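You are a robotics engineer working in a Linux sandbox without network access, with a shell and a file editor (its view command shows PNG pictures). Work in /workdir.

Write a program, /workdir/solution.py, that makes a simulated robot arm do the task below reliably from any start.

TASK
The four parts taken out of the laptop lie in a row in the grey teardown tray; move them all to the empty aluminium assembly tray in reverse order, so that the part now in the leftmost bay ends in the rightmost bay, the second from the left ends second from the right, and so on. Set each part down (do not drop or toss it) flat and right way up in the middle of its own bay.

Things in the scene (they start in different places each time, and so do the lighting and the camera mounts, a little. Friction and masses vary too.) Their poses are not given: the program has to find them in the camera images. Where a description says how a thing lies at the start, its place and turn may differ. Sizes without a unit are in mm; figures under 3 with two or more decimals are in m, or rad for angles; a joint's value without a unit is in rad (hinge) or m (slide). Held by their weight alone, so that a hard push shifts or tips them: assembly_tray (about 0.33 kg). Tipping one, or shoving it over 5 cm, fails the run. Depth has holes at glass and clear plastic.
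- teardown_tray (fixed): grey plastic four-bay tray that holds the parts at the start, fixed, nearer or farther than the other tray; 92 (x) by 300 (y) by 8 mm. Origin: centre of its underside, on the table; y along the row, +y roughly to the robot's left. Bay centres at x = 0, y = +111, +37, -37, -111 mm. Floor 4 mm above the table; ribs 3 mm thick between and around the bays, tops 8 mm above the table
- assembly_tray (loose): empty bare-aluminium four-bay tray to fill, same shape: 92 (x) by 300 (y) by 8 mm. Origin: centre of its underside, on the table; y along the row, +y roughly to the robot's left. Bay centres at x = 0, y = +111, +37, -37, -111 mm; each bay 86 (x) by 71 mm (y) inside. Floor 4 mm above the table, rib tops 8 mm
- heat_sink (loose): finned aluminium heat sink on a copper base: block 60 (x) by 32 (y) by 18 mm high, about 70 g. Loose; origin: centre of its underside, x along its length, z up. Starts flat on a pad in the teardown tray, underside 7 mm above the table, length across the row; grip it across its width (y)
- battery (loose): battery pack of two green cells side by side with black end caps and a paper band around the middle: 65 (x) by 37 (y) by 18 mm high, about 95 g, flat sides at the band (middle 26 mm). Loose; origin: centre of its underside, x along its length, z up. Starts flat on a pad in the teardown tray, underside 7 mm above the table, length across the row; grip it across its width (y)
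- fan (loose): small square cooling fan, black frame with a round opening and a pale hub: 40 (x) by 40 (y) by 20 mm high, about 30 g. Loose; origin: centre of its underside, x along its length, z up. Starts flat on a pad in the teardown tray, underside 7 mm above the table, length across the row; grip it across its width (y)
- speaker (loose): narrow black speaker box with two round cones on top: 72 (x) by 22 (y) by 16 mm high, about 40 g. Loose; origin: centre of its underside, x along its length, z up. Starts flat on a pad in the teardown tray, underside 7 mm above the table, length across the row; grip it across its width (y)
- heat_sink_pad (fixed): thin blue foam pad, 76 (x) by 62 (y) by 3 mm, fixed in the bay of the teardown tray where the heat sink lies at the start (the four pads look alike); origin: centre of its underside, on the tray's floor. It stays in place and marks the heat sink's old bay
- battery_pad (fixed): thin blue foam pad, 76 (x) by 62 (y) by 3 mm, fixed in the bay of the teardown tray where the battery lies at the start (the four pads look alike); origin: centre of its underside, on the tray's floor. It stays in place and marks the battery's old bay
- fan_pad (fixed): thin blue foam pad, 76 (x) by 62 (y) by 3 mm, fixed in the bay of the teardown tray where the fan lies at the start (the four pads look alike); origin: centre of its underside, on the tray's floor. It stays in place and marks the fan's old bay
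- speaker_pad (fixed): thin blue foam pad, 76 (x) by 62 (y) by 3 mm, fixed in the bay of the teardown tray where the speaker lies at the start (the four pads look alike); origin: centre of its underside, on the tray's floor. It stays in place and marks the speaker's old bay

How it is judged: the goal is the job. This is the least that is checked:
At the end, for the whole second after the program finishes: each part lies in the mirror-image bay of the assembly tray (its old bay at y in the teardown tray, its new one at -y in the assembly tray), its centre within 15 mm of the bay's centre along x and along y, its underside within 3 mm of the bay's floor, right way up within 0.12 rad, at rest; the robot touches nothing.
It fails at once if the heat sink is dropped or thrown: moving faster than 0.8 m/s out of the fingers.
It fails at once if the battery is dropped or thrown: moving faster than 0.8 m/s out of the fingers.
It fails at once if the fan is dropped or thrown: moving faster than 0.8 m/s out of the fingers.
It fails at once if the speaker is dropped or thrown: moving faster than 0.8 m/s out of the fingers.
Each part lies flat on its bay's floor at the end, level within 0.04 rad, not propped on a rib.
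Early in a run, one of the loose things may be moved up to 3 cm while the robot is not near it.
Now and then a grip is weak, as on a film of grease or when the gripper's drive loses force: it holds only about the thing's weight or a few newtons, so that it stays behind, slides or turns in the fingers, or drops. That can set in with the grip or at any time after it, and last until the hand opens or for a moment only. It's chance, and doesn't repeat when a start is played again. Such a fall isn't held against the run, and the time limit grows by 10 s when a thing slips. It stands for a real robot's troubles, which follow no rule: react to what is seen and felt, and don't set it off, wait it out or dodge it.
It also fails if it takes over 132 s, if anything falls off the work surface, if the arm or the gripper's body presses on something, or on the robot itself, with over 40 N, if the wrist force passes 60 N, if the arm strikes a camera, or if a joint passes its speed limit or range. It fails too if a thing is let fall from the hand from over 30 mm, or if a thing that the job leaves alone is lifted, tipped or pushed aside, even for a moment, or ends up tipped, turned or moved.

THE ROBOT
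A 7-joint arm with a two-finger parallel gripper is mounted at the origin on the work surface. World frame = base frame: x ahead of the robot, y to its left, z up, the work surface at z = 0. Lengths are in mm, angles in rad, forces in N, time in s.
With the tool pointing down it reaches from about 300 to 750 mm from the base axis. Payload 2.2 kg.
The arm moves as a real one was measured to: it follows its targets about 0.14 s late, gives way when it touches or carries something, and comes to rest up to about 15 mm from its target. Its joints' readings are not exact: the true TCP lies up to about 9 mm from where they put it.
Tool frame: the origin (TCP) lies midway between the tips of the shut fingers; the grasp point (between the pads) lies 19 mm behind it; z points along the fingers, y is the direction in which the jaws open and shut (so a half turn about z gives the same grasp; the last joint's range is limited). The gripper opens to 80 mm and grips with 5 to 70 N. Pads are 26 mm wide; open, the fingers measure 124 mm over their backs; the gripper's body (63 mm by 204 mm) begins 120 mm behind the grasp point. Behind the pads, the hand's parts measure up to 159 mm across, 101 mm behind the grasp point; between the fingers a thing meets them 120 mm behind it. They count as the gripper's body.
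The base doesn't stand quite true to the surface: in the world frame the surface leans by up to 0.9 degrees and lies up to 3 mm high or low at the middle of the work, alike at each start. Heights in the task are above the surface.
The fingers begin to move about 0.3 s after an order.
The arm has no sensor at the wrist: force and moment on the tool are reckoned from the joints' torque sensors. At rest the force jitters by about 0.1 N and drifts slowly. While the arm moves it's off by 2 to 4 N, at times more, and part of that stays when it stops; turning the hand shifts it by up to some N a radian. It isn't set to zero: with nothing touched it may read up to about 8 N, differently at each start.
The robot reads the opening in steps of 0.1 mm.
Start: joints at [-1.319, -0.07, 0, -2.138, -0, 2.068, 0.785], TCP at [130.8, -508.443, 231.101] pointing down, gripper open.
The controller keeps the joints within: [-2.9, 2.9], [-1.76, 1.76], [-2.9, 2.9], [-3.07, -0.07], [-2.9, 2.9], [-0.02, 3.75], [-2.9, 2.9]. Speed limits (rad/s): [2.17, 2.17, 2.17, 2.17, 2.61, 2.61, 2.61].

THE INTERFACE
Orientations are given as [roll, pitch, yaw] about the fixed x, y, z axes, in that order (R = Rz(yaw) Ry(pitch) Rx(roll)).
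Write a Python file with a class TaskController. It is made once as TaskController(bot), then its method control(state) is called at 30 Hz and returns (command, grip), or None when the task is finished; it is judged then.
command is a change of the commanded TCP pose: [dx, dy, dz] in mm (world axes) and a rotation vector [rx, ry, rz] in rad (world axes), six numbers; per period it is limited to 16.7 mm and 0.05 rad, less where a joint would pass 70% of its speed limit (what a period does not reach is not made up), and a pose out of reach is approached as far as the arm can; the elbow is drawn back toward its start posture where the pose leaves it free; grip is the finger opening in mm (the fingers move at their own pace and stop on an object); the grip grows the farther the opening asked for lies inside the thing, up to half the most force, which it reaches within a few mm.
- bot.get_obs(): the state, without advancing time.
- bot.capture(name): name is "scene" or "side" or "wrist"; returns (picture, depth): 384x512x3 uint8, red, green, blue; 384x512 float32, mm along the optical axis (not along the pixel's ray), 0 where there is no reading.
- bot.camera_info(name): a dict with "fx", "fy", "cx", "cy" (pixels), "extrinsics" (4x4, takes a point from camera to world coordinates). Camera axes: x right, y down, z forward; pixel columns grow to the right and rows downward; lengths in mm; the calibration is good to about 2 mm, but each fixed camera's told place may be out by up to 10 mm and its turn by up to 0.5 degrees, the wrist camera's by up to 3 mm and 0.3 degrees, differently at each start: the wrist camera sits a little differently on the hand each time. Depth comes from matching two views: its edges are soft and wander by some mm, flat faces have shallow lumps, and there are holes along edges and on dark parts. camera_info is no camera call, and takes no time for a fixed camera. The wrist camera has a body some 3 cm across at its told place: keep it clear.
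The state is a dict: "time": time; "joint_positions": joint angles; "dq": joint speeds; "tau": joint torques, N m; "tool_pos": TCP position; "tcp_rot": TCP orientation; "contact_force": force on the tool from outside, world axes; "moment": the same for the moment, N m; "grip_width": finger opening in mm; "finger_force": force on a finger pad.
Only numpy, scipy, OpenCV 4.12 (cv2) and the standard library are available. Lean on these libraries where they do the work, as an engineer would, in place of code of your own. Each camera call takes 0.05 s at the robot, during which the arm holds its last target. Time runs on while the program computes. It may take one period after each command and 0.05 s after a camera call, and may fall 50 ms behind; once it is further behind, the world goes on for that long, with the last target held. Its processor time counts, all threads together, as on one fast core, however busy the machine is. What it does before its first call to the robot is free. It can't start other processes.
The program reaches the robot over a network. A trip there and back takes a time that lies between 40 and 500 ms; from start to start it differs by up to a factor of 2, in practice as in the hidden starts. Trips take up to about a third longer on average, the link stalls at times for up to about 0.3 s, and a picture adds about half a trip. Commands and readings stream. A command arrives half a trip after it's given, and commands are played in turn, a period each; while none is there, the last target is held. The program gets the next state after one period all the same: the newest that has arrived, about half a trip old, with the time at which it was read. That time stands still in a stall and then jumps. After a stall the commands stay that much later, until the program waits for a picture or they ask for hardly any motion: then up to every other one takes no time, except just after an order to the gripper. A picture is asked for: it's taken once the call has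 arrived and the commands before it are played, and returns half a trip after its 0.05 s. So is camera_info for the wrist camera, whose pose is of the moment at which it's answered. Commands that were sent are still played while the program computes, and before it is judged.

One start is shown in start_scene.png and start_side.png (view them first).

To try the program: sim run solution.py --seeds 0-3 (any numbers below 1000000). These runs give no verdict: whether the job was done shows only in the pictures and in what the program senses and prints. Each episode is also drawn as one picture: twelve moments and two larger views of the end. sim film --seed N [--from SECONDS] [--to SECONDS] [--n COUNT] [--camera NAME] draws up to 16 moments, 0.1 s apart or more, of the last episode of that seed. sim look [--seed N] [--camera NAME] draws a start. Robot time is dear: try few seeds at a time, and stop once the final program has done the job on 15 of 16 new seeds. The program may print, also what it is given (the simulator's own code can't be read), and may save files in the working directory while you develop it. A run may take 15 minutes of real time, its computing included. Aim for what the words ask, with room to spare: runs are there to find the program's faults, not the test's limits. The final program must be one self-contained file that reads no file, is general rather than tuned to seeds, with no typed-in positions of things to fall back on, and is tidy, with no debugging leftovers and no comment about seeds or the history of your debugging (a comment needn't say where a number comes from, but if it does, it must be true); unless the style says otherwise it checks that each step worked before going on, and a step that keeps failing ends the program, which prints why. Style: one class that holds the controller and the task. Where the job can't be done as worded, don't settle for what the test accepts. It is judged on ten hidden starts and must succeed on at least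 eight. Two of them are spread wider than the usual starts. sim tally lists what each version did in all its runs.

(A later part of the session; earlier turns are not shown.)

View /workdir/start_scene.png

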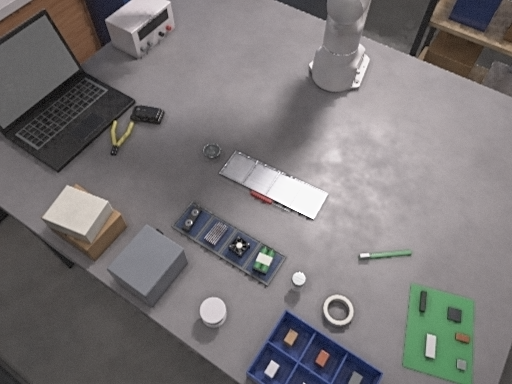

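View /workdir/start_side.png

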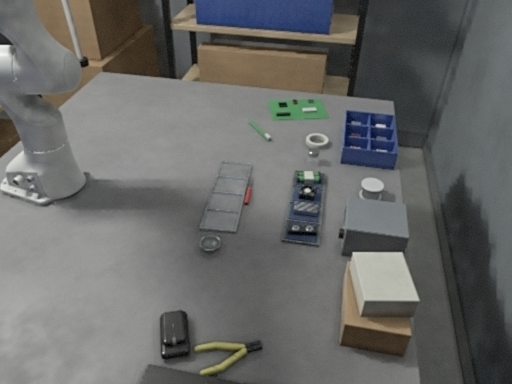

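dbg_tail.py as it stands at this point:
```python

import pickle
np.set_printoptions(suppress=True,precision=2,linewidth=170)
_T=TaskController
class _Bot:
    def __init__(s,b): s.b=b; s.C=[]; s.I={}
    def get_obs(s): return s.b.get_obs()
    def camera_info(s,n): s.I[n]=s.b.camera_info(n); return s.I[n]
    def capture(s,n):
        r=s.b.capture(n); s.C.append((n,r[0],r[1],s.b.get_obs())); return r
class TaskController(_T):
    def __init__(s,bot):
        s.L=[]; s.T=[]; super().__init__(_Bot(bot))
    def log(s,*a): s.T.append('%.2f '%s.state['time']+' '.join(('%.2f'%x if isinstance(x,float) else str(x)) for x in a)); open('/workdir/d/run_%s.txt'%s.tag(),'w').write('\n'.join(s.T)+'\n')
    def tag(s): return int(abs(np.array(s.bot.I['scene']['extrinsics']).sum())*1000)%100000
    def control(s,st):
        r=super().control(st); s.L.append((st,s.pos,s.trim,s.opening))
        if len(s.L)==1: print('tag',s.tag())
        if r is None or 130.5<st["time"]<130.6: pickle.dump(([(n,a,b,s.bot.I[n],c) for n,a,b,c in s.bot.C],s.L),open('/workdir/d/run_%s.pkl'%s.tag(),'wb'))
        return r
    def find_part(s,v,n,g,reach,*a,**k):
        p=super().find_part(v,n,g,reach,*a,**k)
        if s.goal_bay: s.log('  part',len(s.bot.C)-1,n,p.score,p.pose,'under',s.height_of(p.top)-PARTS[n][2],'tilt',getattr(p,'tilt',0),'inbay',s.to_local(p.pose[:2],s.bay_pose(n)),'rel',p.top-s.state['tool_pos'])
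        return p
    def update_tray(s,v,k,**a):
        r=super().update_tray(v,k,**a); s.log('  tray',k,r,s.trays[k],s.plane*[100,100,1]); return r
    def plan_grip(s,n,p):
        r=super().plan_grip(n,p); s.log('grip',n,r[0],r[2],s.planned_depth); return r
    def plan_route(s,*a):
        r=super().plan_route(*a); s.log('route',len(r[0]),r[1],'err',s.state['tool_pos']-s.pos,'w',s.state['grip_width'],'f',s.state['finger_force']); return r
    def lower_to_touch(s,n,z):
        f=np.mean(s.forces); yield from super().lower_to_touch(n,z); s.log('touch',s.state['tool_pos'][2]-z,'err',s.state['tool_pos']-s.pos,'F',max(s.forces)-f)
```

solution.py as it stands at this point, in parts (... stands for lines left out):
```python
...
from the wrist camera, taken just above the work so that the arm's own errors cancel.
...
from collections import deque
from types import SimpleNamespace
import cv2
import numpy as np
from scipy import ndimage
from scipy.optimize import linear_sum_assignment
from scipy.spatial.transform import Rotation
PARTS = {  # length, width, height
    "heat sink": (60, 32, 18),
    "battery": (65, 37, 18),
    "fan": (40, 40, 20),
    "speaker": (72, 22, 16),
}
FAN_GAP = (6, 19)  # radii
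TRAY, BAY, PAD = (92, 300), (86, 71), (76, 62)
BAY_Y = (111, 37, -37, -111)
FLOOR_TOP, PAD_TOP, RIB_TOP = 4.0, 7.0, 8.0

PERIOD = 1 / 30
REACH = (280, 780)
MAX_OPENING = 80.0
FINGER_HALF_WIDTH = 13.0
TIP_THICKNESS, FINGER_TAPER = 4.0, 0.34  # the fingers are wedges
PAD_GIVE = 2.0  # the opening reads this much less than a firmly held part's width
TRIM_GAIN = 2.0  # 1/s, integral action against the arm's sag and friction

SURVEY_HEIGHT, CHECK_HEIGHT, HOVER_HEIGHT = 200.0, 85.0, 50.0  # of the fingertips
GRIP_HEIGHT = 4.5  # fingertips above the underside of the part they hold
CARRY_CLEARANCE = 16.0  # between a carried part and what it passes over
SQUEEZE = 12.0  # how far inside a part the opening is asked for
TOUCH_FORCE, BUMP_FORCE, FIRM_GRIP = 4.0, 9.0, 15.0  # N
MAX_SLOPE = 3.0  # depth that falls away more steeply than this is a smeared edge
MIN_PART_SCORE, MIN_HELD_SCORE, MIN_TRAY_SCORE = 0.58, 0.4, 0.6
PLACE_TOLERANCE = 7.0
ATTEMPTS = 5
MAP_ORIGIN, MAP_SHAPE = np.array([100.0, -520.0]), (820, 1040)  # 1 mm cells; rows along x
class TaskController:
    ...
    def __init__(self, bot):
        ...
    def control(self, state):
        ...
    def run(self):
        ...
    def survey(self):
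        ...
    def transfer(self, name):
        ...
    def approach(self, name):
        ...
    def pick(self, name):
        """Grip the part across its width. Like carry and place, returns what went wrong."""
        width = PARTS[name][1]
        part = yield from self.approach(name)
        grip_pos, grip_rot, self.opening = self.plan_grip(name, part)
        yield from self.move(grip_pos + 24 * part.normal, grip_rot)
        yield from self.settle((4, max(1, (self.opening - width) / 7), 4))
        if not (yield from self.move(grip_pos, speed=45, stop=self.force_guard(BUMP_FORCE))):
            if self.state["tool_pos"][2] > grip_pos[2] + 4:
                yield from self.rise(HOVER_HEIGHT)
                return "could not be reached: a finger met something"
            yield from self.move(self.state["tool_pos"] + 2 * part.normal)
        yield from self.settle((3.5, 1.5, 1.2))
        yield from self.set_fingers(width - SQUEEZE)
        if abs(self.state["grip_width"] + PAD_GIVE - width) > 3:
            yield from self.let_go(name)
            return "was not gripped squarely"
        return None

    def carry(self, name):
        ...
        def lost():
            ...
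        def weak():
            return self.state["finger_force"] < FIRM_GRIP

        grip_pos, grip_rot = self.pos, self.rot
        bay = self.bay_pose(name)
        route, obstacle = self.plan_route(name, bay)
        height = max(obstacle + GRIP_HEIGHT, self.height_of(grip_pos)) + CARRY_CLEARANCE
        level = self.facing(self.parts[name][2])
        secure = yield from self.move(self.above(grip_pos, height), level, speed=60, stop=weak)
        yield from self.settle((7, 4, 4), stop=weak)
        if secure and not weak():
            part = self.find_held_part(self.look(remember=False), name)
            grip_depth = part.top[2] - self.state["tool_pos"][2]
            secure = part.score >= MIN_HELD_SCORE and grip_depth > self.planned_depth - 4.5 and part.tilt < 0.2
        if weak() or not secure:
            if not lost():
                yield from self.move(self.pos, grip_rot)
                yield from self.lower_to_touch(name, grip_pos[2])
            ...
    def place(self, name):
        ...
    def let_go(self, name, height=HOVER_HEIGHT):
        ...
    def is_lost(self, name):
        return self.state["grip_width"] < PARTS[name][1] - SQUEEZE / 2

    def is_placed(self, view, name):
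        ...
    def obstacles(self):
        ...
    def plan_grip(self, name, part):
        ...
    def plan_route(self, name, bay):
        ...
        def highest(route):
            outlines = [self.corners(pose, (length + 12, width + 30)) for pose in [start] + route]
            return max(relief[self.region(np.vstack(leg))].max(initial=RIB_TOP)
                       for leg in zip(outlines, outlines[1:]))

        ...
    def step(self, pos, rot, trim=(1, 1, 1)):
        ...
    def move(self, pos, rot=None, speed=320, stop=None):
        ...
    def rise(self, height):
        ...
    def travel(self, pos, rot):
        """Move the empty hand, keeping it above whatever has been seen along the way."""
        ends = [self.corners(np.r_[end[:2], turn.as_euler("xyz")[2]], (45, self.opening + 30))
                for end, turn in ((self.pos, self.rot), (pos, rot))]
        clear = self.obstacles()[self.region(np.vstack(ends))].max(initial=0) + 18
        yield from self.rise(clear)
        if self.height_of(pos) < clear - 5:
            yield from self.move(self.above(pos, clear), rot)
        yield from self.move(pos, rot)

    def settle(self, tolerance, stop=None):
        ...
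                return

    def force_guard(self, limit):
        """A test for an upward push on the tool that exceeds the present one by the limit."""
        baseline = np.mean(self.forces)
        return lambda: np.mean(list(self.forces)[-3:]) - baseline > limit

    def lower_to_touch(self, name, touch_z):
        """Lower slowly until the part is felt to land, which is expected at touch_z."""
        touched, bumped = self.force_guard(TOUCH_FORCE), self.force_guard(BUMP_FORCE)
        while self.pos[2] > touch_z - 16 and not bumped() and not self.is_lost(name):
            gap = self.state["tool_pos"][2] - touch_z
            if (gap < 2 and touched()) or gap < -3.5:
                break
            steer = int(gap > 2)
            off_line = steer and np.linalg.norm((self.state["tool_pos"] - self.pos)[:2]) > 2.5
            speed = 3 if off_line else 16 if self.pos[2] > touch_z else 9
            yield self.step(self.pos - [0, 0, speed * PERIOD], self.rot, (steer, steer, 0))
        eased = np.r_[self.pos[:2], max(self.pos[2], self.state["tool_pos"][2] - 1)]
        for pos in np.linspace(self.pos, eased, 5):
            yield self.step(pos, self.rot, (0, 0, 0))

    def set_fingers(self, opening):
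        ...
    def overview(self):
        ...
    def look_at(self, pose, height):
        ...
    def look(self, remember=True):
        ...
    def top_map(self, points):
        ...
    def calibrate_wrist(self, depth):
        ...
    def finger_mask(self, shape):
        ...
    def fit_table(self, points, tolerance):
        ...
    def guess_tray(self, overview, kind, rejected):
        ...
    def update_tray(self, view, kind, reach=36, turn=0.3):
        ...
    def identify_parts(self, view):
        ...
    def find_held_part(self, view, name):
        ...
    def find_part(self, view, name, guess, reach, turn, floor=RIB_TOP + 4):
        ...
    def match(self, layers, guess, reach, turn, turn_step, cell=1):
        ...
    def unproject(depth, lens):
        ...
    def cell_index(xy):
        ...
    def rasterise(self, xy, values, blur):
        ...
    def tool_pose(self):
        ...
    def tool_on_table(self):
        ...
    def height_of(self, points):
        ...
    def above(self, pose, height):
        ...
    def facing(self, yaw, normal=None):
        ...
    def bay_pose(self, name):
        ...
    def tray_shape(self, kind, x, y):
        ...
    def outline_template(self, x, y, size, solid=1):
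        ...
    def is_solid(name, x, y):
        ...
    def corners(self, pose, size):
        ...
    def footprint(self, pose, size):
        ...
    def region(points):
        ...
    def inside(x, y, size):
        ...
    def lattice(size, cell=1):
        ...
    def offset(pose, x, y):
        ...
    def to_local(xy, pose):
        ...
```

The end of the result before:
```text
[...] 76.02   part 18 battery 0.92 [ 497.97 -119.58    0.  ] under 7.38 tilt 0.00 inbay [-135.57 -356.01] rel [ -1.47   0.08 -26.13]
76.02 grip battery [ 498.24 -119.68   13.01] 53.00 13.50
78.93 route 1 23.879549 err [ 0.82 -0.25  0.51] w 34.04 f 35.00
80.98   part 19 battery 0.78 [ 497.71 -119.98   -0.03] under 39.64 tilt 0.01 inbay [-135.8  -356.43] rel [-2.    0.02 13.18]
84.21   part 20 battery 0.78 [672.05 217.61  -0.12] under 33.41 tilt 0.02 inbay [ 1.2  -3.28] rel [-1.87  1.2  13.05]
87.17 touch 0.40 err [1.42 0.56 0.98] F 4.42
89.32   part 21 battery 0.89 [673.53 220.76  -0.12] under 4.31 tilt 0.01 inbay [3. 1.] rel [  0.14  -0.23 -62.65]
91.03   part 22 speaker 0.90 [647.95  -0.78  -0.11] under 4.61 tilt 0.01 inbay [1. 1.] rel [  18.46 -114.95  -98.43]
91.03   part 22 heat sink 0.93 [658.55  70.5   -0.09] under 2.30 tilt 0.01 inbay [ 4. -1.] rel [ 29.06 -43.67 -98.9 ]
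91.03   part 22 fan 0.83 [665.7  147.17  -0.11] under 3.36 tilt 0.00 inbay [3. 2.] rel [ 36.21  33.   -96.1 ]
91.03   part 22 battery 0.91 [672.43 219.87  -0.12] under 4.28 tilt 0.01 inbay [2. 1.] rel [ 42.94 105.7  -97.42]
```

```bash
cd /workdir; cat > tr.py <<'E'
import pickle,sys,numpy as np
np.set_printoptions(suppress=True)
D,L=pickle.load(open('d/run_%s.pkl'%sys.argv[1],'rb'))
for st,p,tr,o in L[::int(sys.argv[4])]:
    if float(sys.argv[2])<st['time']<float(sys.argv[3]): print(round(st['time'],2),st['tool_pos'].round(1),(st['tool_pos']-p).round(1),tr[:3].round(1),st['contact_force'].round(1),round(st['grip_width'],1),round(st['finger_force'],1))
E
python3 tr.py 90561 28.6 33 4; echo;  python3 tr.py 90561 37.2 40 4; echo; python3 tr.py 82533 12.4 15.5 4; echo; python3 tr.py 82533 21.3 31 10;echo; python3 tr.py 82533 54.8 62 10
```

View /workdir/pics/film_18_12.png

```text
28.67 [516.5  33.5  11.8] [0.7 0.3 0.3] [ 6.2  5.6 -0.2] [-0.9  3.   0.8] 47.3 0.0
28.8 [516.5  33.5  11.8] [0.7 0.3 0.3] [ 6.2  5.6 -0.2] [-0.9  3.   0.9] 36.4 0.0
28.93 [516.5  33.5  11.8] [0.7 0.3 0.3] [ 6.2  5.6 -0.2] [-1.   2.7  1.1] 29.8 35.0
29.07 [516.5  33.5  11.8] [ 0.7  0.3 -1.8] [ 6.   5.6 -0.2] [-1.1  2.5  1.1] 29.8 35.0
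29.2 [516.6  33.5  11.8] [ 0.8  0.4 -8.6] [ 5.8  5.5 -0.2] [-1.3  2.7  0.3] 29.8 35.0
29.33 [517.8  33.6  12.5] [  2.    0.4 -15.3] [ 5.4  5.4 -0.2] [-1.1  1.8  1.3] 29.3 35.3
29.47 [520.7  33.8  14.6] [  4.9   0.7 -13.2] [ 4.4  5.2 -0.2] [0.5 1.4 0. ] 31.2 6.1
29.6 [522.2  33.9  16.9] [  6.4   0.8 -11. ] [2.9 5.  0.7] [ 0.4  1.2 -0.8] 28.6 35.0
29.73 [521.8  33.9  17.8] [ 6.   0.7 -9.8] [1.3 4.8 1.5] [ 0.9  1.4 -1.4] 28.6 35.0
29.87 [521.2  33.9  18.6] [ 5.4  0.7 -8.6] [-0.2  4.6  1.5] [ 1.2  1.5 -1.8] 28.6 35.0
30.0 [520.8  33.8  19. ] [ 5.   0.7 -7.9] [-1.6  4.4  1.5] [ 0.9  1.9 -1.4] 28.6 35.0
30.13 [520.6  33.8  18.9] [ 4.8  0.7 -7.5] [-2.9  4.3  1.5] [-0.2  1.8 -1.4] 28.6 35.0
30.27 [520.4  33.8  18.9] [ 4.6  0.6 -7.2] [-4.1  4.1  1.5] [-0.1  1.7 -1.7] 28.6 35.0
30.4 [520.1  33.8  18.7] [ 4.3  0.6 -6.9] [-5.3  3.9  1.5] [ 0.6  1.9 -1.2] 28.6 35.0
30.53 [519.1  33.7  18.1] [ 3.3  0.6 -7.2] [-6.3  3.7  1.5] [ 1.5  2.6 -1.5] 28.6 35.0
30.67 [517.7  33.6  17.3] [ 1.9  0.5 -6.7] [-6.9  3.6  1.5] [ 2.2  2.5 -1. ] 28.6 35.0
30.8 [516.3  33.5  16.7] [ 0.5  0.4 -5.1] [-7.2  3.5  1.5] [ 1.7  2.6 -0.5] 28.6 35.0
30.93 [514.7  33.4  15.8] [-1.1  0.3 -3.9] [-7.1  3.4  1.5] [ 1.7  1.3 -0.2] 28.6 35.0
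31.07 [514.7  33.5  15.6] [-1.1  0.3 -2. ] [-6.8  3.3  1.5] [1.3 0.6 2. ] 28.6 35.0
31.2 [515.1  33.5  15.5] [-0.7  0.3  0.1] [-6.5  3.2  1.5] [0.1 1.6 2.9] 28.7 35.0
31.33 [515.6  33.6  15.5] [-0.2  0.4  2.2] [-6.4  3.1  1.5] [-0.7  0.9  4.2] 28.7 35.0
31.47 [515.9  33.6  15.4] [0.1 0.4 4.2] [-6.5  3.   1.5] [-1.1  2.2  5.6] 28.7 35.0
31.6 [516.2  33.6  15.4] [0.4 0.5 5.4] [-6.5  2.9  1.5] [-0.7  1.8  6.5] 28.7 35.0
31.73 [516.3  33.6  15.4] [0.5 0.5 6.6] [-6.7  2.8  1.5] [-0.3  1.6  7.5] 28.7 35.0
31.87 [516.4  33.6  15.4] [0.6 0.5 7.8] [-6.8  2.7  1.5] [-0.2  1.5  8.1] 28.7 35.0
32.0 [516.3  33.6  15.3] [0.5 0.5 6.5] [-6.9  2.6  1.5] [-0.3  1.4  8.7] 28.7 35.0
32.13 [516.4  33.6  15.4] [0.6 0.5 1. ] [-6.9  2.6  1.5] [-0.2  1.1  7.2] 28.7 35.0
32.26 [516.4  33.6  15.5] [0.6 0.5 1.1] [-6.9  2.6  1.5] [0.6 1.5 4.4] 28.7 35.0
32.39 [516.4  33.6  15.5] [0.6 0.5 1.1] [-6.9  2.6  1.5] [0.5 1.3 4.4] 28.7 35.0
32.53 [516.4  33.6  15.5] [0.6 0.5 1.1] [-6.9  2.6  1.5] [1.6 1.6 2.4] 31.6 3.1
32.66 [514.4  33.5  14.3] [-1.4  0.3 -0. ] [-6.9  2.6  1.5] [3.  0.9 1.1] 42.2 0.0
32.79 [512.4  33.4  13.1] [-3.4  0.2 -1.2] [-6.9  2.6  1.5] [ 1.6  1.8 -0.4] 44.8 0.0
32.93 [512.1  33.3  12.9] [-3.7  0.2 -1.9] [-6.6  2.6  1.6] [ 1.8  2.5 -0.2] 44.9 0.0

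37.23 [516.6  33.9  12.1] [ 0.9  0.1 -0.3] [ 6.3  3.4 -0.6] [ 0.7  0.6 -2.3] 45.9 0.0
37.38 [516.6  34.   12.1] [ 0.9  0.1 -0.3] [ 6.3  3.4 -0.6] [ 0.7  0.5 -2.1] 33.1 0.0
37.51 [516.6  34.   12.1] [ 1.   0.1 -0.3] [ 6.3  3.4 -0.6] [ 0.8  0.9 -2.7] 29.1 35.0
37.64 [516.6  34.   12.1] [ 0.9  0.1 -0.3] [ 6.3  3.4 -0.6] [ 0.9  1.  -2.4] 30.7 12.5
37.77 [516.6  34.   12.1] [ 1.   0.1 -0.3] [ 6.2  3.4 -0.5] [ 0.8  1.  -2.4] 30.7 12.1
37.91 [516.6  34.   12.1] [ 1.   0.1 -0.3] [ 5.9  3.3 -0.4] [ 0.8  1.  -2.4] 30.7 12.1
38.04 [516.6  34.   12.1] [ 1.   0.1 -0.3] [ 5.7  3.3 -0.4] [ 0.8  1.1 -2.4] 30.7 12.1
38.17 [516.6  34.   12.1] [0.9 0.1 0.9] [ 5.7  3.3 -0.4] [ 0.9  1.1 -2.4] 30.7 12.1
38.31 [516.6  34.   12.1] [1.  0.1 2.1] [ 5.7  3.3 -0.4] [ 0.8  1.1 -2.3] 30.7 12.1
38.43 [516.6  34.   12. ] [1.  0.1 3.2] [ 5.7  3.3 -0.4] [ 0.2  1.1 -1.4] 30.7 12.1
38.58 [516.8  34.   11.9] [1.1 0.1 4.3] [ 5.7  3.3 -0.4] [-0.   0.6 -0.8] 30.7 12.1
38.71 [517.   34.   11.2] [1.3 0.2 4.8] [ 5.7  3.3 -0.4] [ 0.8  0.7 -0.2] 30.8 12.1
38.84 [517.2  34.   10.3] [1.6 0.2 5.1] [ 5.7  3.3 -0.4] [0.7 1.6 2.2] 30.9 12.4
38.98 [517.6  34.   10.3] [2.  0.2 2. ] [ 5.7  3.3 -0.4] [-0.1  1.9  2.7] 30.9 12.1
39.1 [517.7  34.   10.3] [2.1 0.2 1. ] [ 5.7  3.3 -0.4] [0.  1.9 2.3] 30.9 12.1
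39.24 [517.8  34.   10.4] [2.1 0.2 1. ] [ 5.7  3.3 -0.4] [0.3 2.1 1.4] 30.9 12.1
39.38 [517.8  34.   10.3] [2.1 0.2 1. ] [ 5.7  3.3 -0.4] [0.3 2.1 1.5] 30.9 12.1
39.43 [517.8  34.   10.4] [2.1 0.2 1. ] [ 5.7  3.3 -0.4] [0.1 2.  1.5] 33.1 0.9
39.64 [517.9  34.1  10.4] [2.2 0.2 1.1] [ 5.7  3.3 -0.4] [0.7 1.5 1.3] 44.6 0.8
39.77 [517.9  34.   10.4] [2.2 0.2 1.1] [ 5.7  3.3 -0.4] [0.5 1.6 1.3] 44.9 0.8
39.9 [517.9  34.   10.4] [ 2.2  0.2 -4.9] [ 5.1  3.3 -0.3] [0.5 1.6 1.3] 44.9 0.8

12.51 [642.9 149.2  18.6] [-3.  -0.5  0.9] [-0.1  2.8  2. ] [-2.3  1.7 -0.9] 34.7 0.0
12.64 [643.  149.2  18.6] [-3.  -0.5  0.8] [-0.1  2.8  2. ] [-1.7  1.8 -0.6] 29.7 35.0
12.78 [643.  149.2  18.6] [-3.  -0.5 -1.1] [0.5 2.9 2. ] [-1.8  1.8 -0.7] 29.9 15.6
12.91 [643.  149.2  18.6] [-3.  -0.5 -1.1] [1.3 3.  2. ] [-1.9  1.5 -0.3] 30.2 13.3
13.04 [643.  149.2  18.6] [-2.9 -0.5 -1.1] [2.  3.2 2. ] [-2.1  1.4 -0.6] 30.2 13.2
13.18 [643.1 149.2  18.6] [-2.9 -0.5 -0. ] [2.4 3.2 2. ] [-1.9  1.2 -1.3] 30.2 13.2
13.31 [643.1 149.1  18.6] [-2.8 -0.6  1.7] [2.4 3.2 2. ] [-2.1  0.8 -1.9] 30.2 13.2
13.44 [643.1 149.1  18.6] [-2.8 -0.6  2.8] [2.4 3.2 2. ] [-2.6  1.  -1.5] 30.2 13.2
13.57 [643.1 149.1  18.6] [-2.8 -0.6  4. ] [2.4 3.2 2. ] [-2.9  1.  -1.1] 30.2 13.2
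13.71 [643.1 149.1  18.5] [-2.8 -0.6  5.2] [2.4 3.2 2. ] [-3.   0.9 -0.6] 30.2 13.2
13.84 [643.1 149.1  18.4] [-2.8 -0.6  6.2] [2.4 3.2 2. ] [-3.1  0.7 -0.1] 30.2 13.2
13.97 [643.3 149.1  17.8] [-2.6 -0.6  6.8] [2.4 3.2 2. ] [-2.3  1.2 -0.2] 30.3 13.3
14.11 [643.5 149.1  17. ] [-2.4 -0.6  7.3] [2.4 3.2 2. ] [-2.9  1.7  1. ] 30.4 13.3
14.24 [643.7 149.1  16.4] [-2.3 -0.6  7.8] [2.4 3.2 2. ] [-2.1  2.5 -0.2] 30.5 13.2
14.38 [643.8 149.1  14.6] [-2.1 -0.6  7.2] [2.4 3.2 2. ] [-0.7  2.4 -1. ] 30.6 13.2
14.51 [643.9 149.1  13.2] [-2.  -0.6  1.5] [2.4 3.2 2. ] [-1.9  1.1  2. ] 30.8 13.5
14.64 [644.1 149.2  13.4] [-1.8 -0.5  0.2] [2.4 3.2 2. ] [-1.5  1.1  0.1] 30.8 13.2
14.78 [644.4 149.3  13.6] [-1.5 -0.4  0.5] [2.4 3.2 2. ] [-1.7  1.7 -0.3] 30.7 13.2
14.91 [644.4 149.3  13.6] [-1.5 -0.4  0.5] [2.4 3.2 2. ] [-1.8  1.9 -0.3] 30.7 13.2
15.04 [644.6 149.2  13.7] [-1.4 -0.5  0.5] [2.4 3.2 2. ] [-2.2  1.9  0.3] 37.7 0.2
15.18 [644.7 148.9  13.7] [-1.2 -0.8  0.6] [2.4 3.2 2. ] [-1.3  2.4  0.1] 44.4 0.2
15.31 [644.7 148.7  13.7] [-1.2 -1.   0.6] [2.4 3.2 2. ] [-1.8  2.5  0. ] 44.9 0.2
15.44 [644.7 148.7  13.7] [-1.2 -1.  -5.7] [2.8 3.5 2. ] [-1.9  2.6  0.1] 44.9 0.2

21.62 [647.3 149.2  17.6] [ 0.9  0.3 -4.1] [6.3 3.9 0.6] [-1.4  3.1 -0.1] 28.8 35.0
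21.96 [650.8 150.   20.5] [  4.5   1.1 -16.1] [4.9 3.6 0.7] [-2.8  3.4 -2.2] 28.8 35.0
22.29 [653.1 150.6  27.6] [ 6.8  1.7 -9. ] [1.  2.5 3.4] [-2.7  3.1 -2.9] 28.8 35.0
22.63 [651.3 150.   30.9] [ 4.9  1.1 -5.7] [-2.7  1.6  7.4] [-1.8  2.7 -1.5] 28.8 35.0
22.96 [650.6 149.9  35.2] [ 4.3  0.9 -1.4] [-5.7  1.   9.6] [-3.3  2.9 -2.3] 28.8 35.0
23.48 [648.3 149.4  36.7] [10.6  1.4  0.3] [-7.9  0.5  9.8] [-2.   5.3 -2.4] 28.8 35.0
23.81 [627.9 146.7  34.2] [44.8  5.  -0.8] [-8.1  0.5 10.3] [-2.9  3.7 -2.2] 28.8 35.0
24.14 [568.1 140.4  32.5] [55.5  6.7 -0.7] [-7.4  0.5 12. ] [-3.4  3.1 -0.9] 28.4 35.0
24.48 [497.7 132.2  34. ] [31.7  3.9  2. ] [-6.5  0.2 12.2] [-2.4  2.3 -1.6] 28.4 35.0
24.81 [462.  126.4  35.4] [-2.1  9.   3.4] [-6.3  0.5 10.5] [-4.3  3.6 -1.3] 28.4 35.0
25.14 [462.2 113.9  34.2] [-6.9 41.   2.1] [-4.7  0.8  8.5] [-2.6  6.5 -1.7] 28.4 35.0
25.48 [470.3  61.6  32.8] [-6.3 54.4  0.3] [-4.1  0.7  7.7] [-1.   3.8 -2.2] 28.4 35.0
25.81 [474.5  -7.5  33. ] [-10.3  56.9   0.2] [-3.3  1.3  7.4] [-3.5  3.9 -0.9] 28.4 35.0
26.14 [479.  -76.2  39.1] [-13.   50.8   5.9] [0.6 0.6 5.7] [-4.3  4.2 -0.6] 28.4 35.0
26.48 [ 487.9 -134.6   40.4] [-8.5 30.8  7.1] [4.4 0.9 1.7] [-3.3  5.  -2.7] 28.4 35.0
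26.81 [ 495.9 -166.9   34. ] [-1.1  4.   0.7] [ 6.1  1.5 -0.7] [-2.9  3.7 -1.7] 28.4 35.0
27.14 [ 499.  -168.3   30.8] [ 2.   2.7 -2.5] [5.4 0.7 0.3] [-3.8  4.2  0.3] 28.4 35.0
27.76 [ 498.7 -169.5   30.6] [2.1 0.7 4.8] [ 4.1 -0.3  0.9] [-1.5  4.1 -1. ] 28.4 35.0
28.09 [ 496.4 -167.8   25.9] [-0.1  2.2  0.9] [ 3.5 -1.6  0.8] [-5.2  3.9 -2.2] 28.4 35.0
28.43 [ 497.7 -168.8   25.3] [1.1 1.2 4.1] [ 3.3 -2.7  0.8] [-2.9  3.9  0.4] 28.4 35.0
28.76 [ 499.1 -169.3   20.8] [2.5 0.7 3.6] [ 1.9 -3.3  0.8] [-3.7  3.8 -1.6] 28.4 35.0
29.09 [ 499.  -169.4   17.4] [2.5 0.6 1.3] [ 0.3 -3.8  0.8] [-2.1  3.9 -2.9] 28.4 35.0
29.43 [ 497.7 -170.1   15.8] [ 1.2 -0.1  3.8] [-0.9 -3.9  0.8] [-2.6  3.8 -2.3] 28.4 35.0
29.76 [ 497.  -170.1   13.6] [ 0.5 -0.1  4.6] [-0.9 -3.9  0.8] [-2.8  2.1  1.8] 28.4 35.0
30.09 [ 497.2 -170.1   13.1] [ 0.6 -0.   2.1] [-0.9 -3.9  0.8] [-3.   3.   2.8] 28.4 35.0
30.43 [ 497.2 -170.    13.1] [ 0.7 -0.   0.8] [-0.9 -3.9  0.8] [-3.   3.5  3. ] 28.4 35.0
30.76 [ 497.1 -170.4   13. ] [ 0.5 -0.3  0.7] [-0.9 -3.9  0.8] [-3.   3.2  0.6] 44.1 0.0

54.88 [653.   -3.3  19.2] [ 1.  -0.9  0.1] [ 4.1 -0.3  1.2] [-3.6  4.2  0.2] 24.7 0.1
55.22 [653.   -3.2  19.2] [ 1.  -0.9 -3.6] [ 3.8 -0.1  1.2] [-3.4  3.9  0. ] 17.9 35.0
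55.55 [654.5  -3.3  20.7] [  2.5  -0.9 -14.8] [2.9 0.5 1.2] [-3.3  3.3 -0.7] 17.9 35.0
55.88 [657.   -3.4  28.2] [ 5.1 -1.  -7.4] [-0.2  1.1  4.1] [-2.4  3.  -1.7] 17.9 35.0
56.22 [654.9  -3.4  31. ] [ 3.  -1.1 -4.5] [-2.8  1.8  7.8] [-2.1  3.6 -2.4] 17.9 35.0
56.55 [654.   -3.   34.8] [ 2.1 -0.6 -0.7] [-4.4  2.4  9.4] [-2.7  3.5 -3.3] 17.9 35.0
57.02 [653.6  -2.7  35.7] [18.8  1.8  0.6] [-5.7  2.7  9.3] [-2.6  3.1 -3. ] 17.9 35.0
57.35 [626.2  -4.8  32.7] [54.   7.1 -1. ] [-5.9  2.4 10. ] [-2.6  2.7  0.1] 17.9 35.0
57.58 [583.9  -9.8  31.4] [78.7 10.1 -0.7] [-6.7  2.  11.3] [-3.   2.9 -2.6] 17.9 35.0
58.02 [520.3 -14.5  36.1] [42.2  8.6  4.7] [-7.7  0.5  9.9] [0.9 2.1 0. ] 17.9 35.0
58.35 [480.9 -20.4  32.1] [2.8 2.7 0.6] [-11.4  -2.3   8.9] [-2.8  5.9 -2.1] 17.9 35.0
58.68 [472.2 -22.8  32.9] [-5.9  0.3  1.4] [-8.9 -3.1  8. ] [-1.8  4.9 -0.1] 17.9 35.0
59.02 [472.1 -24.1  32.3] [-6.  -1.   0.8] [-4.9 -2.7  7.4] [-3.5  3.8 -2.2] 17.9 35.0
59.35 [472.6 -24.1  32.4] [-5.5 -1.   0.9] [-1.2 -2.1  6.8] [-3.2  3.8 -2.6] 17.9 35.0
59.68 [472.7 -24.2  32.5] [-5.4 -1.   1. ] [ 2.5 -1.4  6.2] [-3.3  4.  -2.6] 17.9 35.0
60.02 [476.1 -24.3  34.5] [-2.  -1.2  3.1] [ 5.  -0.7  4.8] [-3.5  4.6 -1.8] 17.9 35.0
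60.35 [478.9 -24.5  36.4] [ 0.8 -1.3  4.9] [5.1 0.1 2. ] [-3.   2.6 -0.9] 17.9 35.0
61.15 [479.3 -23.8  31.6] [-0.5 -2.8  6. ] [4.4 0.8 0.5] [-3.5  2.9 -0.5] 17.9 35.0
61.48 [478.2 -21.3  24.9] [-2.6 -1.4  2.5] [4.5 1.  0.7] [-2.9  2.7 -1.5] 17.9 35.0
61.82 [479.5 -21.   23.1] [-1.2 -1.2  2.8] [5.8 1.7 0.6] [-1.1  3.6 -1.5] 17.9 35.0
```

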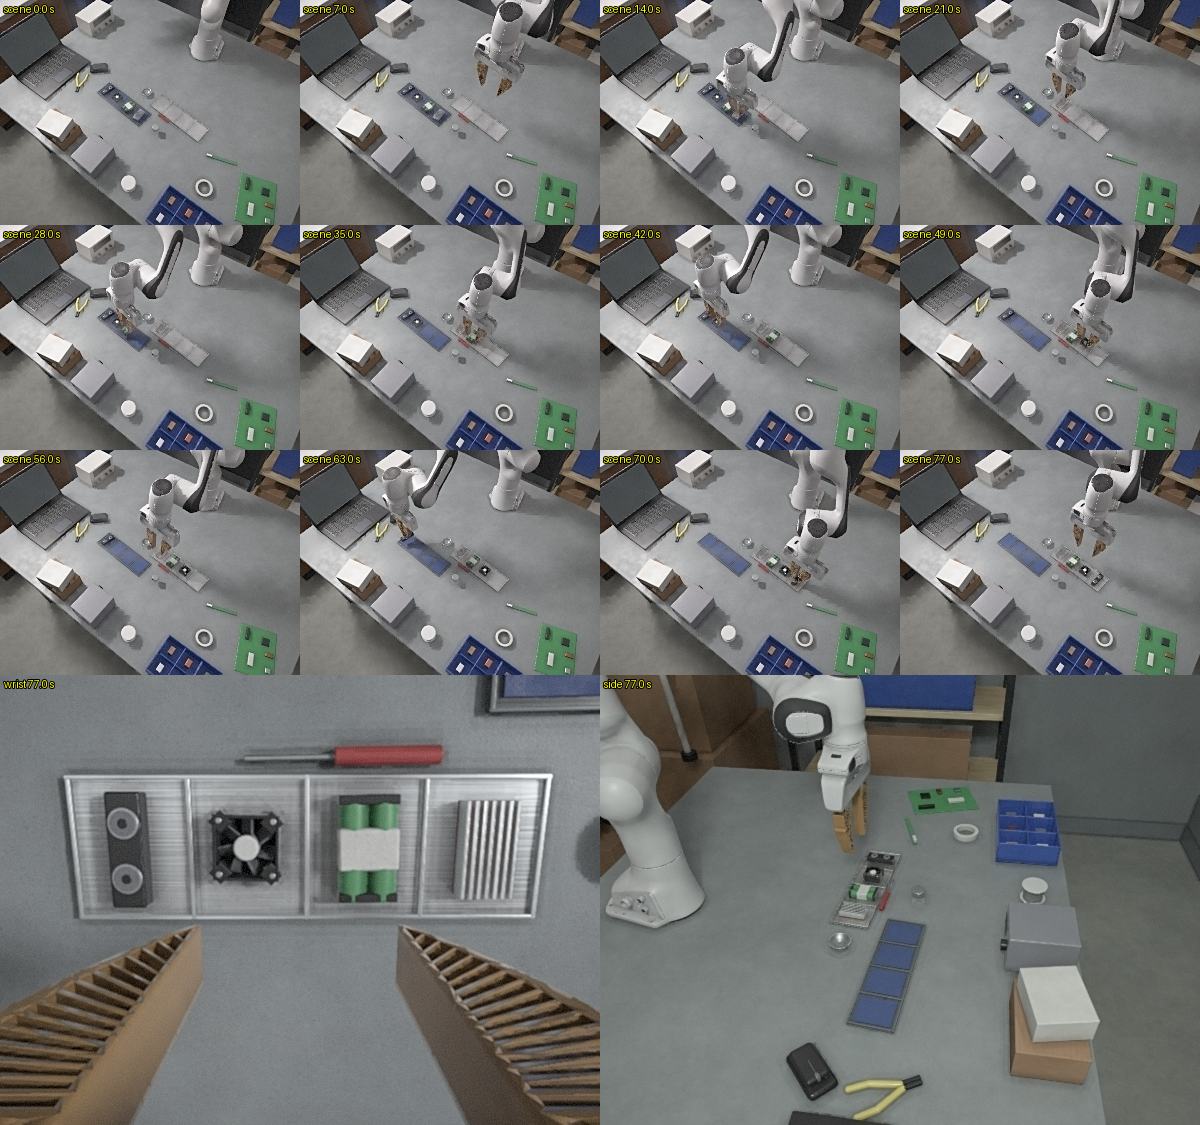

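```bash
cd /workdir; cat ph.py - > p4.py <<'E'
r("(length + 12, width + 30)","(length + 28, width + 36)")
r("(45, self.opening + 30)","(60, self.opening + 36)")
r("PARTS[name][1] - SQUEEZE / 2","PARTS[name][1] - SQUEEZE + 3")
r("PAD_GIVE = 2.0  # the opening reads this","PAD_GIVE = 2.5  # the opening reads about this")
r("+ PAD_GIVE - width) > 3:","+ PAD_GIVE - width) > 3.5:")
r("self.lower_to_touch(name, grip_pos[2])","self.lower_to_touch(name, grip_pos[2] + 2, overshoot=0)")
r("def lower_to_touch(self, name, touch_z):","def lower_to_touch(self, name, touch_z, overshoot=3.5):")
r("gap < -3.5","gap < -overshoot")
open('solution.py','w').write(s)
E
python3 p4.py; sed -i 's/def lower_to_touch(s,n,z)/def lower_to_touch(s,n,z,**k)/; s/().lower_to_touch(n,z)/().lower_to_touch(n,z,**k)/' dbg_tail.py
cat > inj_tail.py <<'E'

_U=TaskController
class TaskController(_U):
    arm=None; n=0; done=()
    def plan_route(s,name,bay):
        if name not in s.done and len(s.done)<3: s.arm=(name,bay,np.random.default_rng(s.tag()+len(s.done)).uniform(60,150))
        return super().plan_route(name,bay)
    def control(s,st):
        r=super().control(st)
        if r is None: return r
        if s.arm and st['finger_force']>20 and np.linalg.norm(st['tool_pos'][:2]-s.parts[s.arm[0]][:2])>12 and np.linalg.norm(st['tool_pos'][:2]-s.arm[1][:2])<s.arm[2]:
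            s.done+=(s.arm[0],); s.arm=None; s.n=6; s.log('INJECT')
        if s.n: s.n-=1; return r[0],r[1]+15
        return r
E
rm d/run_*; cat solution.py dbg_tail.py inj_tail.py > inj.py; sim run inj.py --seeds 20-22;  for f in $(ls -tr d/run_*.txt); do echo $f; grep -v 'tray.*True' $f | cut -c1-110; done
```

```text
seed 20: ran (106.46 s, 2.55 s of it while the program computed)
  peaks (forces smoothed over 0.04 s; joint_speed as a share of its limit): {'wrist_N': 5.48, 'joint_speed': 0.44}
  printed:
    tag 94391
    From left to right: fan, heat sink, battery, speaker
    19.5 s: the fan slipped out of the fingers
    44.2 s: the heat sink slipped out of the fingers
    71.0 s: the battery slipped out of the fingers
    Done: all four parts lie in their bays.
seed 21: ran (113.18 s, 2.51 s of it while the program computed)
  peaks (forces smoothed over 0.04 s; joint_speed as a share of its limit): {'wrist_N': 6.58, 'joint_speed': 0.46}
  printed:
    tag 78372
    From left to right: heat sink, fan, battery, speaker
    19.1 s: the heat sink was not held firmly on lifting
    28.1 s: the heat sink slipped out of the fingers
    52.9 s: the fan slipped out of the fingers
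    76.7 s: the battery slipped out of the fingers
    Done: all four parts lie in their bays.
seed 22: ran (128.02 s, 2.82 s of it while the program computed)
  peaks (forces smoothed over 0.04 s; joint_speed as a share of its limit): {'wrist_N': 4.83, 'joint_speed': 0.49}
  printed:
    tag 16819
    From left to right: heat sink, fan, battery, speaker
    18.2 s: the heat sink was not held firmly on lifting
    27.0 s: the heat sink slipped out of the fingers
    34.9 s: the heat sink was not held firmly on lifting
    41.7 s: the heat sink was not held firmly on lifting
    67.4 s: the fan slipped out of the fingers
    92.1 s: the battery slipped out of the fingers
    Done: all four parts lie in their bays.
seed 20 drawn, picture: /workdir/pics/film_21_20.png
seed 21 drawn, picture: /workdir/pics/film_21_21.png
seed 22 drawn, picture: /workdir/pics/film_21_22.png
3 run
d/run_94391.txt
11.49   part 4 fan 0.83 [625.36  38.84  -0.12] under 6.68 tilt 0.00 inbay [178.95  22.31] rel [  0.4    3.61 -
11.49 grip fan [625.67  38.84  18.55] 56.00 15.50
15.49 route 1 11.60751 err [ 1.01  0.26 -0.26] w 37.77 f 35.00
17.32   part 5 fan 0.56 [626.98  36.12  -0.15] under 27.53 tilt 0.01 inbay [180.18  19.39] rel [-1.31 -2.87 14
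18.17 INJECT
20.31   part 6 fan 0.85 [445.99   0.48   0.07] under 3.69 tilt 0.00 inbay [-3.99  8.99] rel [ -1.42   7.1  -27
20.31 grip fan [446.24   0.49  13.09] 56.00 14.38
23.91 route 1 8.0 err [-1.06  1.21 -1.13] w 37.77 f 35.00
25.72   part 7 fan 0.57 [449.65   3.82   0.05] under 23.83 tilt 0.01 inbay [ 0.09 11.79] rel [ 0.78  3.06 15.0
26.57   part 8 fan 0.54 [449.5   -4.45   0.09] under 23.91 tilt 0.01 inbay [1.8  1.62] rel [ 0.7   2.1  14.93]
29.96 touch -0.97 err [-0.27  0.01  1.01] F 5.50
33.02   part 9 fan 0.83 [448.07  -7.29   0.14] under 3.47 tilt 0.00 inbay [0. 0.] rel [  1.09  -1.3  -61.51]
36.79   part 10 heat sink 0.92 [623.03 -39.02  -0.14] under 5.32 tilt 0.02 inbay [ 168.93 -129.49] rel [ -1.28
36.79 grip heat sink [623.28 -39.03  17.02] 48.00 13.30
39.72 route 1 23.64567 err [0.89 0.05 1.2 ] w 29.69 f 35.00
41.86   part 11 heat sink 0.68 [622.55 -38.63  -0.14] under 39.12 tilt 0.02 inbay [ 168.5  -129.04] rel [-0.99
42.81 INJECT
45.29   part 12 heat sink 0.92 [445.53  73.81   0.08] under 2.46 tilt 0.03 inbay [8.63 6.68] rel [ 13.56  13.4
46.93   part 13 heat sink 0.92 [445.61  72.81   0.08] under 2.25 tilt 0.02 inbay [8.57 5.68] rel [  0.44  -0.9
46.93 grip heat sink [445.85  72.84  11.28] 48.00 13.08
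49.59 route 1 8.589197 err [1.13 0.92 0.51] w 29.69 f 35.00
51.50   part 14 heat sink 0.67 [445.76  73.12   0.08] under 25.01 tilt 0.02 inbay [8.77 5.96] rel [ 0.   0.  1
52.38   part 15 heat sink 0.70 [435.08  66.97   0.12] under 25.71 tilt 0.01 inbay [-3.87  0.37] rel [-0.99 -0.
56.38 touch -0.91 err [2.43 0.32 1.02] F 5.07
58.78   part 16 heat sink 0.92 [440.86  66.41   0.15] under 1.66 tilt 0.01 inbay [ 2. -0.] rel [ -0.78  -0.55 
61.48   part 17 battery 0.91 [ 621.   -112.17    0.07] under 7.31 tilt 0.00 inbay [ 155.86 -275.66] rel [ -1.7
61.48 grip battery [ 621.25 -112.19   19.08] 53.00 13.50
66.85 route 1 23.825258 err [ 0.89 -0.15 -0.7 ] w 34.44 f 34.96
68.18   part 18 battery 0.79 [ 620.85 -112.61    0.07] under 37.74 tilt 0.00 inbay [ 155.65 -276.08] rel [-2. 
69.67 INJECT
71.80   part 19 battery 0.92 [435.68 136.91   0.36] under 4.32 tilt 0.00 inbay [ 6.57 -3.45] rel [  5.36   7.8
71.80 grip battery [435.92 136.95  13.25] 53.00 13.27
75.23 route 1 8.0 err [-0.27  0.37 -0.78] w 34.44 f 35.00
77.54   part 20 battery 0.80 [435.49 136.4    0.39] under 24.67 tilt 0.01 inbay [ 6.3  -3.94] rel [ 0.    0.  
78.44   part 21 battery 0.80 [426.82 139.25   0.16] under 25.52 tilt 0.00 inbay [-4.31 -1.97] rel [ 0.    0.  
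82.16 touch 0.28 err [1.19 0.81 1.  ] F 4.61
84.57   part 22 battery 0.90 [432.61 141.98   0.13] under 4.31 tilt 0.00 inbay [2. 0.] rel [ -0.02   0.14 -56.
87.72   part 23 speaker 0.90 [ 625.92 -188.21   -0.09] under 7.55 tilt 0.00 inbay [ 150.17 -426.76] rel [ -3.8
87.72 grip speaker [ 626.13 -188.23   18.75] 38.00 11.50
92.33 route 1 23.852802 err [ 0.01  0.04 -0.68] w 19.59 f 35.00
93.60   part 24 speaker 0.72 [ 628.76 -189.02   -0.09] under 36.56 tilt 0.00 inbay [ 152.88 -427.94] rel [ 0. 
97.17   part 25 speaker 0.74 [420.59 213.44   0.13] under 38.95 tilt 0.01 inbay [-1.5  -0.58] rel [ 0.    0.  
100.72 touch 0.54 err [1.92 0.75 1.  ] F 5.27
103.18   part 26 speaker 0.88 [424.98 214.61   0.12] under 4.56 tilt 0.00 inbay [ 4. -1.] rel [  0.98  -0.2  -
104.81   part 27 fan 0.84 [450.04  -7.03   0.12] under 3.38 tilt 0.01 inbay [-1.  0.] rel [  45.05 -114.98  -9
104.81   part 27 heat sink 0.92 [442.83  66.68   0.15] under 2.13 tilt 0.02 inbay [ 2. -0.] rel [  37.84  -41.
104.81   part 27 battery 0.91 [432.51 140.97   0.12] under 4.25 tilt 0.01 inbay [2. 1.] rel [ 27.52  33.02 -98
104.81   part 27 speaker 0.90 [422.75 211.3    0.14] under 4.47 tilt 0.01 inbay [ 2. -2.] rel [  17.76  103.34
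d/run_78372.txt
9.25   part 4 heat sink 0.87 [551.6  218.41  -0.02] under 5.33 tilt 0.03 inbay [-136.73  136.83] rel [  2.16  
9.25 grip heat sink [551.92 218.39  15.5 ] 48.00 13.19
12.38 route 2 8.0 err [-0.09  0.05  0.41] w 29.69 f 35.15
17.82 touch -1.30 err [ 0.01  0.06 -0.1 ] F 2.16
20.20   part 5 heat sink 0.93 [555.94 219.37  -0.02] under 5.41 tilt 0.02 inbay [-132.52  138.27] rel [  4.71 
20.20 grip heat sink [556.26 219.35  15.61] 48.00 13.24
23.52 route 2 8.0 err [ 1.17  0.78 -0.37] w 28.89 f 37.06
25.71   part 6 heat sink 0.67 [554.75 218.18  -0.01] under 25.16 tilt 0.01 inbay [-133.58  136.96] rel [-1.   
26.70 INJECT
29.98   part 7 heat sink 0.76 [683.8  157.23  -0.1 ] under 3.04 tilt 0.04 inbay [ 1.47 90.82] rel [ -2.27  23.
30.89   part 8 heat sink 0.91 [682.9  158.33  -0.13] under 2.46 tilt 0.01 inbay [ 0.46 91.8 ] rel [ -0.93   1.
30.89 grip heat sink [683.15 158.28  17.49] 48.00 10.62
33.75 route 1 8.0 err [1.62 0.24 0.88] w 28.28 f 35.00
35.42   part 9 heat sink 0.68 [682.67 158.    -0.11] under 21.12 tilt 0.01 inbay [ 0.27 91.45] rel [-2.09 -0.7
37.02   part 10 heat sink 0.69 [668.39  69.73  -0.19] under 22.67 tilt 0.01 inbay [-2.39  0.17] rel [-1.62  2.
41.08 touch -0.80 err [0.33 0.08 1.04] F 4.78
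43.32   part 11 heat sink 0.91 [670.97  68.29  -0.11] under 1.91 tilt 0.00 inbay [ 1. -0.] rel [ -5.22  -1.36 
46.74   part 12 fan 0.83 [540.77 143.04  -0.07] under 6.65 tilt 0.01 inbay [-136.38  -13.45] rel [ -0.9    2.0
46.74 grip fan [541.13 143.    15.93] 56.00 15.50
49.33 route 1 11.981425 err [ 0.67 -0.37 -0.2 ] w 37.07 f 35.00
51.11   part 13 fan 0.54 [542.53 146.87  -0.  ] under 27.38 tilt 0.01 inbay [-135.04   -9.45] rel [-1.68  4.12
51.60 INJECT
54.68   part 14 fan 0.82 [661.8  134.92  -0.37] under 3.60 tilt 0.00 inbay [-15.17  -8.72] rel [ -1.92  -6.64 
54.68 grip fan [662.12 134.86  17.24] 56.00 13.50
58.50 route 1 8.0 err [ 0.68 -0.5  -0.04] w 36.76 f 34.98
60.22   part 15 fan 0.53 [665.88 139.14  -0.32] under 21.33 tilt 0.01 inbay [-11.56  -4.08] rel [ 0.49  4.05 1
62.13   part 16 fan 0.54 [676.89 138.4   -0.13] under 21.53 tilt 0.02 inbay [-1.54 -3.66] rel [-1.28 -2.88 13.
64.61 touch -0.94 err [1.03 0.25 0.98] F 4.85
66.76   part 17 fan 0.84 [680.69 140.67  -0.11] under 3.52 tilt 0.01 inbay [ 2. -1.] rel [ -2.17  -1.36 -59.69
68.89   part 18 battery 0.93 [530.11  73.7   -0.08] under 7.41 tilt 0.00 inbay [-140.64 -157.53] rel [  1.2   
68.89 grip battery [530.42  73.65  16.11] 53.00 13.50
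71.76 route 2 11.981425 err [1.05 0.13 1.12] w 33.73 f 34.99
73.97   part 19 battery 0.79 [527.79  73.79  -0.09] under 27.06 tilt 0.00 inbay [-142.96 -157.68] rel [-1.99  
75.39 INJECT
78.24   part 20 battery 0.70 [625.32 216.53  -0.15] under 8.44 tilt 0.01 inbay [-61.08  -5.42] rel [-43.98   3
79.45   part 21 battery 0.91 [620.38 217.29  -0.15] under 8.35 tilt 0.01 inbay [-66.08  -5.19] rel [ -2.97   0
79.45 grip battery [620.7  217.25  19.1 ] 53.00 13.50
82.68 route 1 12.895772 err [0.65 0.58 0.34] w 33.94 f 34.99
84.92   part 22 battery 0.76 [618.95 217.23  -0.17] under 28.77 tilt 0.00 inbay [-67.49  -5.4 ] rel [-0.99  0.
87.14   part 23 battery 0.79 [686.25 214.21  -0.1 ] under 29.02 tilt 0.01 inbay [-1.45 -3.29] rel [-0.99  0.1 
90.75 touch 0.26 err [1.46 0.64 0.99] F 4.54
92.90   part 24 battery 0.90 [689.93 216.1   -0.1 ] under 4.30 tilt 0.01 inbay [ 2. -0.] rel [  0.43  -1.37 -6
96.72   part 25 speaker 0.89 [520.98  -5.09   0.03] under 7.64 tilt 0.01 inbay [-141.18 -312.68] rel [ -1.58  
96.72 grip speaker [521.24  -5.13  15.85] 38.00 11.50
99.28 route 1 23.997011 err [ 1.18 -0.23 -0.04] w 18.18 f 35.00
101.33   part 26 speaker 0.69 [520.11  -5.17   0.02] under 40.22 tilt 0.00 inbay [-142.03 -312.86] rel [-2.   
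104.92   part 27 speaker 0.69 [695.65 288.06  -0.13] under 38.28 tilt 0.00 inbay [-1.02 -2.85] rel [-0.99  0.1
107.75 touch 0.87 err [1.77 0.91 0.97] F 4.58
109.90   part 28 speaker 0.89 [699.3  290.51  -0.11] under 4.55 tilt 0.00 inbay [3. 1.] rel [  1.59  -0.   -64
111.60   part 29 heat sink 0.91 [673.39  69.02  -0.11] under 3.47 tilt 0.01 inbay [2. 0.] rel [  18.2  -116.47
111.60   part 29 fan 0.85 [681.43 140.57  -0.1 ] under 3.43 tilt 0.00 inbay [ 2. -2.] rel [ 26.25 -44.92 -94. 
111.60   part 29 battery 0.93 [690.04 217.09  -0.1 ] under 4.32 tilt 0.00 inbay [2. 1.] rel [ 34.86  31.59 -95
111.60   part 29 speaker 0.90 [698.2  289.63  -0.11] under 4.56 tilt 0.02 inbay [2. 0.] rel [ 43.02 104.14 -97
d/run_16819.txt
13.82   part 5 heat sink 0.93 [669.12  79.59   0.02] under 5.67 tilt 0.03 inbay [235.36 186.03] rel [ -0.41   
13.82 grip heat sink [669.46  79.54  14.24] 48.00 13.42
16.42 route 2 8.0 err [ 1.36 -0.08  0.42] w 29.80 f 35.00
16.99 touch -1.62 err [ 1.39 -0.06 -0.63] F 0.19
18.97   part 6 heat sink 0.88 [669.85  79.46   0.02] under 5.76 tilt 0.01 inbay [236.08 185.87] rel [ -0.82   
18.97 grip heat sink [670.19  79.43  14.26] 48.00 13.50
21.57 route 2 8.171145 err [-0.56 -0.04 -0.19] w 29.29 f 35.00
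23.28   part 7 heat sink 0.67 [669.39  77.4    0.09] under 24.71 tilt 0.02 inbay [235.5  183.83] rel [-0.81 -2
25.63 INJECT
28.56   part 8 heat sink 0.93 [439.9  -97.83   0.01] under 5.01 tilt 0.12 inbay [-3.11 21.24] rel [  0.86  13.
29.41   part 9 heat sink 0.92 [439.9  -97.83   0.01] under 5.34 tilt 0.13 inbay [-3.11 21.24] rel [  0.4   -0.
29.41 grip heat sink [440.13 -96.26  10.11] 48.00 12.46
33.15 route 1 8.0 err [ 0.53 -0.09  0.17] w 31.71 f 2.56
33.64 touch -1.71 err [0.99 0.09 0.29] F 0.17
36.30   part 10 heat sink 0.93 [440.13 -98.18   0.01] under 5.23 tilt 0.13 inbay [-2.9  20.88] rel [ -0.3   -1
36.30 grip heat sink [440.46 -96.61   9.89] 48.00 12.54
39.85 route 1 8.0 err [ 0.4  -0.13  0.23] w 28.99 f 35.00
40.39 touch -1.70 err [ 0.69 -0.03  0.05] F 0.17
43.04   part 11 heat sink 0.92 [440.16 -98.65   0.02] under 5.20 tilt 0.12 inbay [-2.89 20.42] rel [ -0.29  -1
43.04 grip heat sink [440.46 -97.16   9.89] 48.00 12.50
46.67 route 1 8.0 err [ 0.85 -0.02  0.2 ] w 28.99 f 35.00
48.46   part 12 heat sink 0.69 [439.63 -95.37  -0.05] under 22.96 tilt 0.02 inbay [-3.24 23.72] rel [-0.9   1.
50.73   part 13 heat sink 0.68 [ 441.65 -119.58    0.03] under 23.32 tilt 0.01 inbay [-0.54 -1.57] rel [-2.02 
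53.56 touch -0.41 err [ 2.57 -0.38  0.99] F 5.01
55.91   part 14 heat sink 0.89 [ 444.82 -118.83    0.04] under 2.00 tilt 0.01 inbay [ 3. -1.] rel [ -0.54  -1.
58.47   part 15 fan 0.85 [660.82   3.46  -0.13] under 6.70 tilt 0.01 inbay [225.94  34.11] rel [ -0.82   3.96 
58.47 grip fan [661.2    3.39  14.73] 56.00 15.50
63.07 route 2 12.239391 err [-0.17 -0.8  -0.49] w 37.37 f 35.00
64.86   part 16 fan 0.53 [663.44   7.54  -0.07] under 28.09 tilt 0.01 inbay [228.81  38.04] rel [-0.41  4.09 1
66.03 INJECT
68.18   part 17 fan 0.84 [434.66 -18.34   0.09] under 6.47 tilt 0.14 inbay [-1.12 25.92] rel [  1.04   1.1  -2
68.18 grip fan [434.87 -16.59  13.19] 56.00 12.58
71.83 route 1 13.166121 err [ 0.1  -0.2  -0.12] w 36.97 f 35.00
74.28   part 18 fan 0.55 [431.57 -13.67   0.12] under 26.74 tilt 0.02 inbay [-3.92 30.76] rel [-1.23  2.9  12.
76.09   part 19 fan 0.53 [434.73 -43.19   0.02] under 29.69 tilt 0.02 inbay [-4.54  1.1 ] rel [-1.21  1.93 12.
78.95 touch -0.61 err [ 1.7  -0.11  1.01] F 4.74
81.31   part 20 fan 0.85 [441.38 -44.9    0.06] under 3.71 tilt 0.01 inbay [ 3. -0.] rel [ -0.76  -2.11 -57.28
83.92   part 21 battery 0.91 [657.83 -72.84  -0.26] under 7.49 tilt 0.00 inbay [ 217.38 -114.87] rel [  1.85  
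83.92 grip battery [658.14 -72.91  14.9 ] 53.00 13.50
86.83 route 2 13.166121 err [ 0.79  0.04 -0.  ] w 34.14 f 35.00
88.62   part 22 battery 0.78 [658.15 -73.22  -0.25] under 29.32 tilt 0.00 inbay [ 217.68 -115.26] rel [-2.18 -
90.78 INJECT
92.86   part 23 battery 0.91 [429.9   13.12   0.05] under 4.44 tilt 0.00 inbay [ -4.98 -15.39] rel [  0.12 -12
93.72   part 24 battery 0.91 [429.9   13.12   0.06] under 4.54 tilt 0.00 inbay [ -4.98 -15.39] rel [  0.19  -0
93.72 grip battery [430.15  14.2    8.47] 50.81 13.50
98.11 route 1 10.46237 err [-0.71  0.19 -0.73] w 34.44 f 37.42
99.89   part 25 battery 0.79 [432.72  14.34   0.03] under 27.43 tilt 0.00 inbay [ -2.1  -14.35] rel [ 0.03  0.
100.76   part 26 battery 0.79 [431.09  27.91   0.04] under 27.67 tilt 0.01 inbay [-5.1  -4.73] rel [ 0.    0. 
104.01 touch 0.71 err [0.97 0.94 0.99] F 4.51
106.97   part 27 battery 0.91 [437.98  32.02   0.05] under 4.47 tilt 0.00 inbay [ 2. -0.] rel [  2.08  -0.09 -
110.06   part 28 speaker 0.90 [ 654.03 -144.78   -0.11] under 7.71 tilt 0.00 inbay [ 208.19 -262.2 ] rel [ -2.
110.06 grip speaker [ 654.29 -144.83   15.12] 38.00 11.50
112.98 route 2 11.500458 err [-0.16 -0.07  0.51] w 18.68 f 35.00
114.71   part 29 speaker 0.72 [ 654.3  -144.79   -0.11] under 27.00 tilt 0.01 inbay [ 208.46 -262.22] rel [ 0.
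118.80   part 30 speaker 0.71 [430.45 105.41   0.06] under 27.82 tilt 0.00 inbay [-2.22 -0.32] rel [-1.   -0.0
121.73 touch 1.04 err [0.53 0.38 1.07] F 8.56
124.77   part 31 speaker 0.87 [434.38 104.95   0.06] under 4.71 tilt 0.01 inbay [2. 0.] rel [  0.91  -0.82 -64
126.49   part 32 heat sink 0.90 [ 448.09 -117.65    0.05] under 3.49 tilt 0.00 inbay [4. 1.] rel [  37.18 -116
126.49   part 32 fan 0.84 [443.1  -43.81   0.05] under 3.50 tilt 0.01 inbay [3. 1.] rel [ 32.19 -42.59 -96.98]
126.49   part 32 battery 0.92 [438.05  31.03   0.07] under 4.46 tilt 0.00 inbay [2. 2.] rel [ 27.14  32.25 -98
126.49   part 32 speaker 0.90 [433.17 102.87   0.05] under 4.68 tilt 0.02 inbay [ 1. -0.] rel [  22.25  104.09
```

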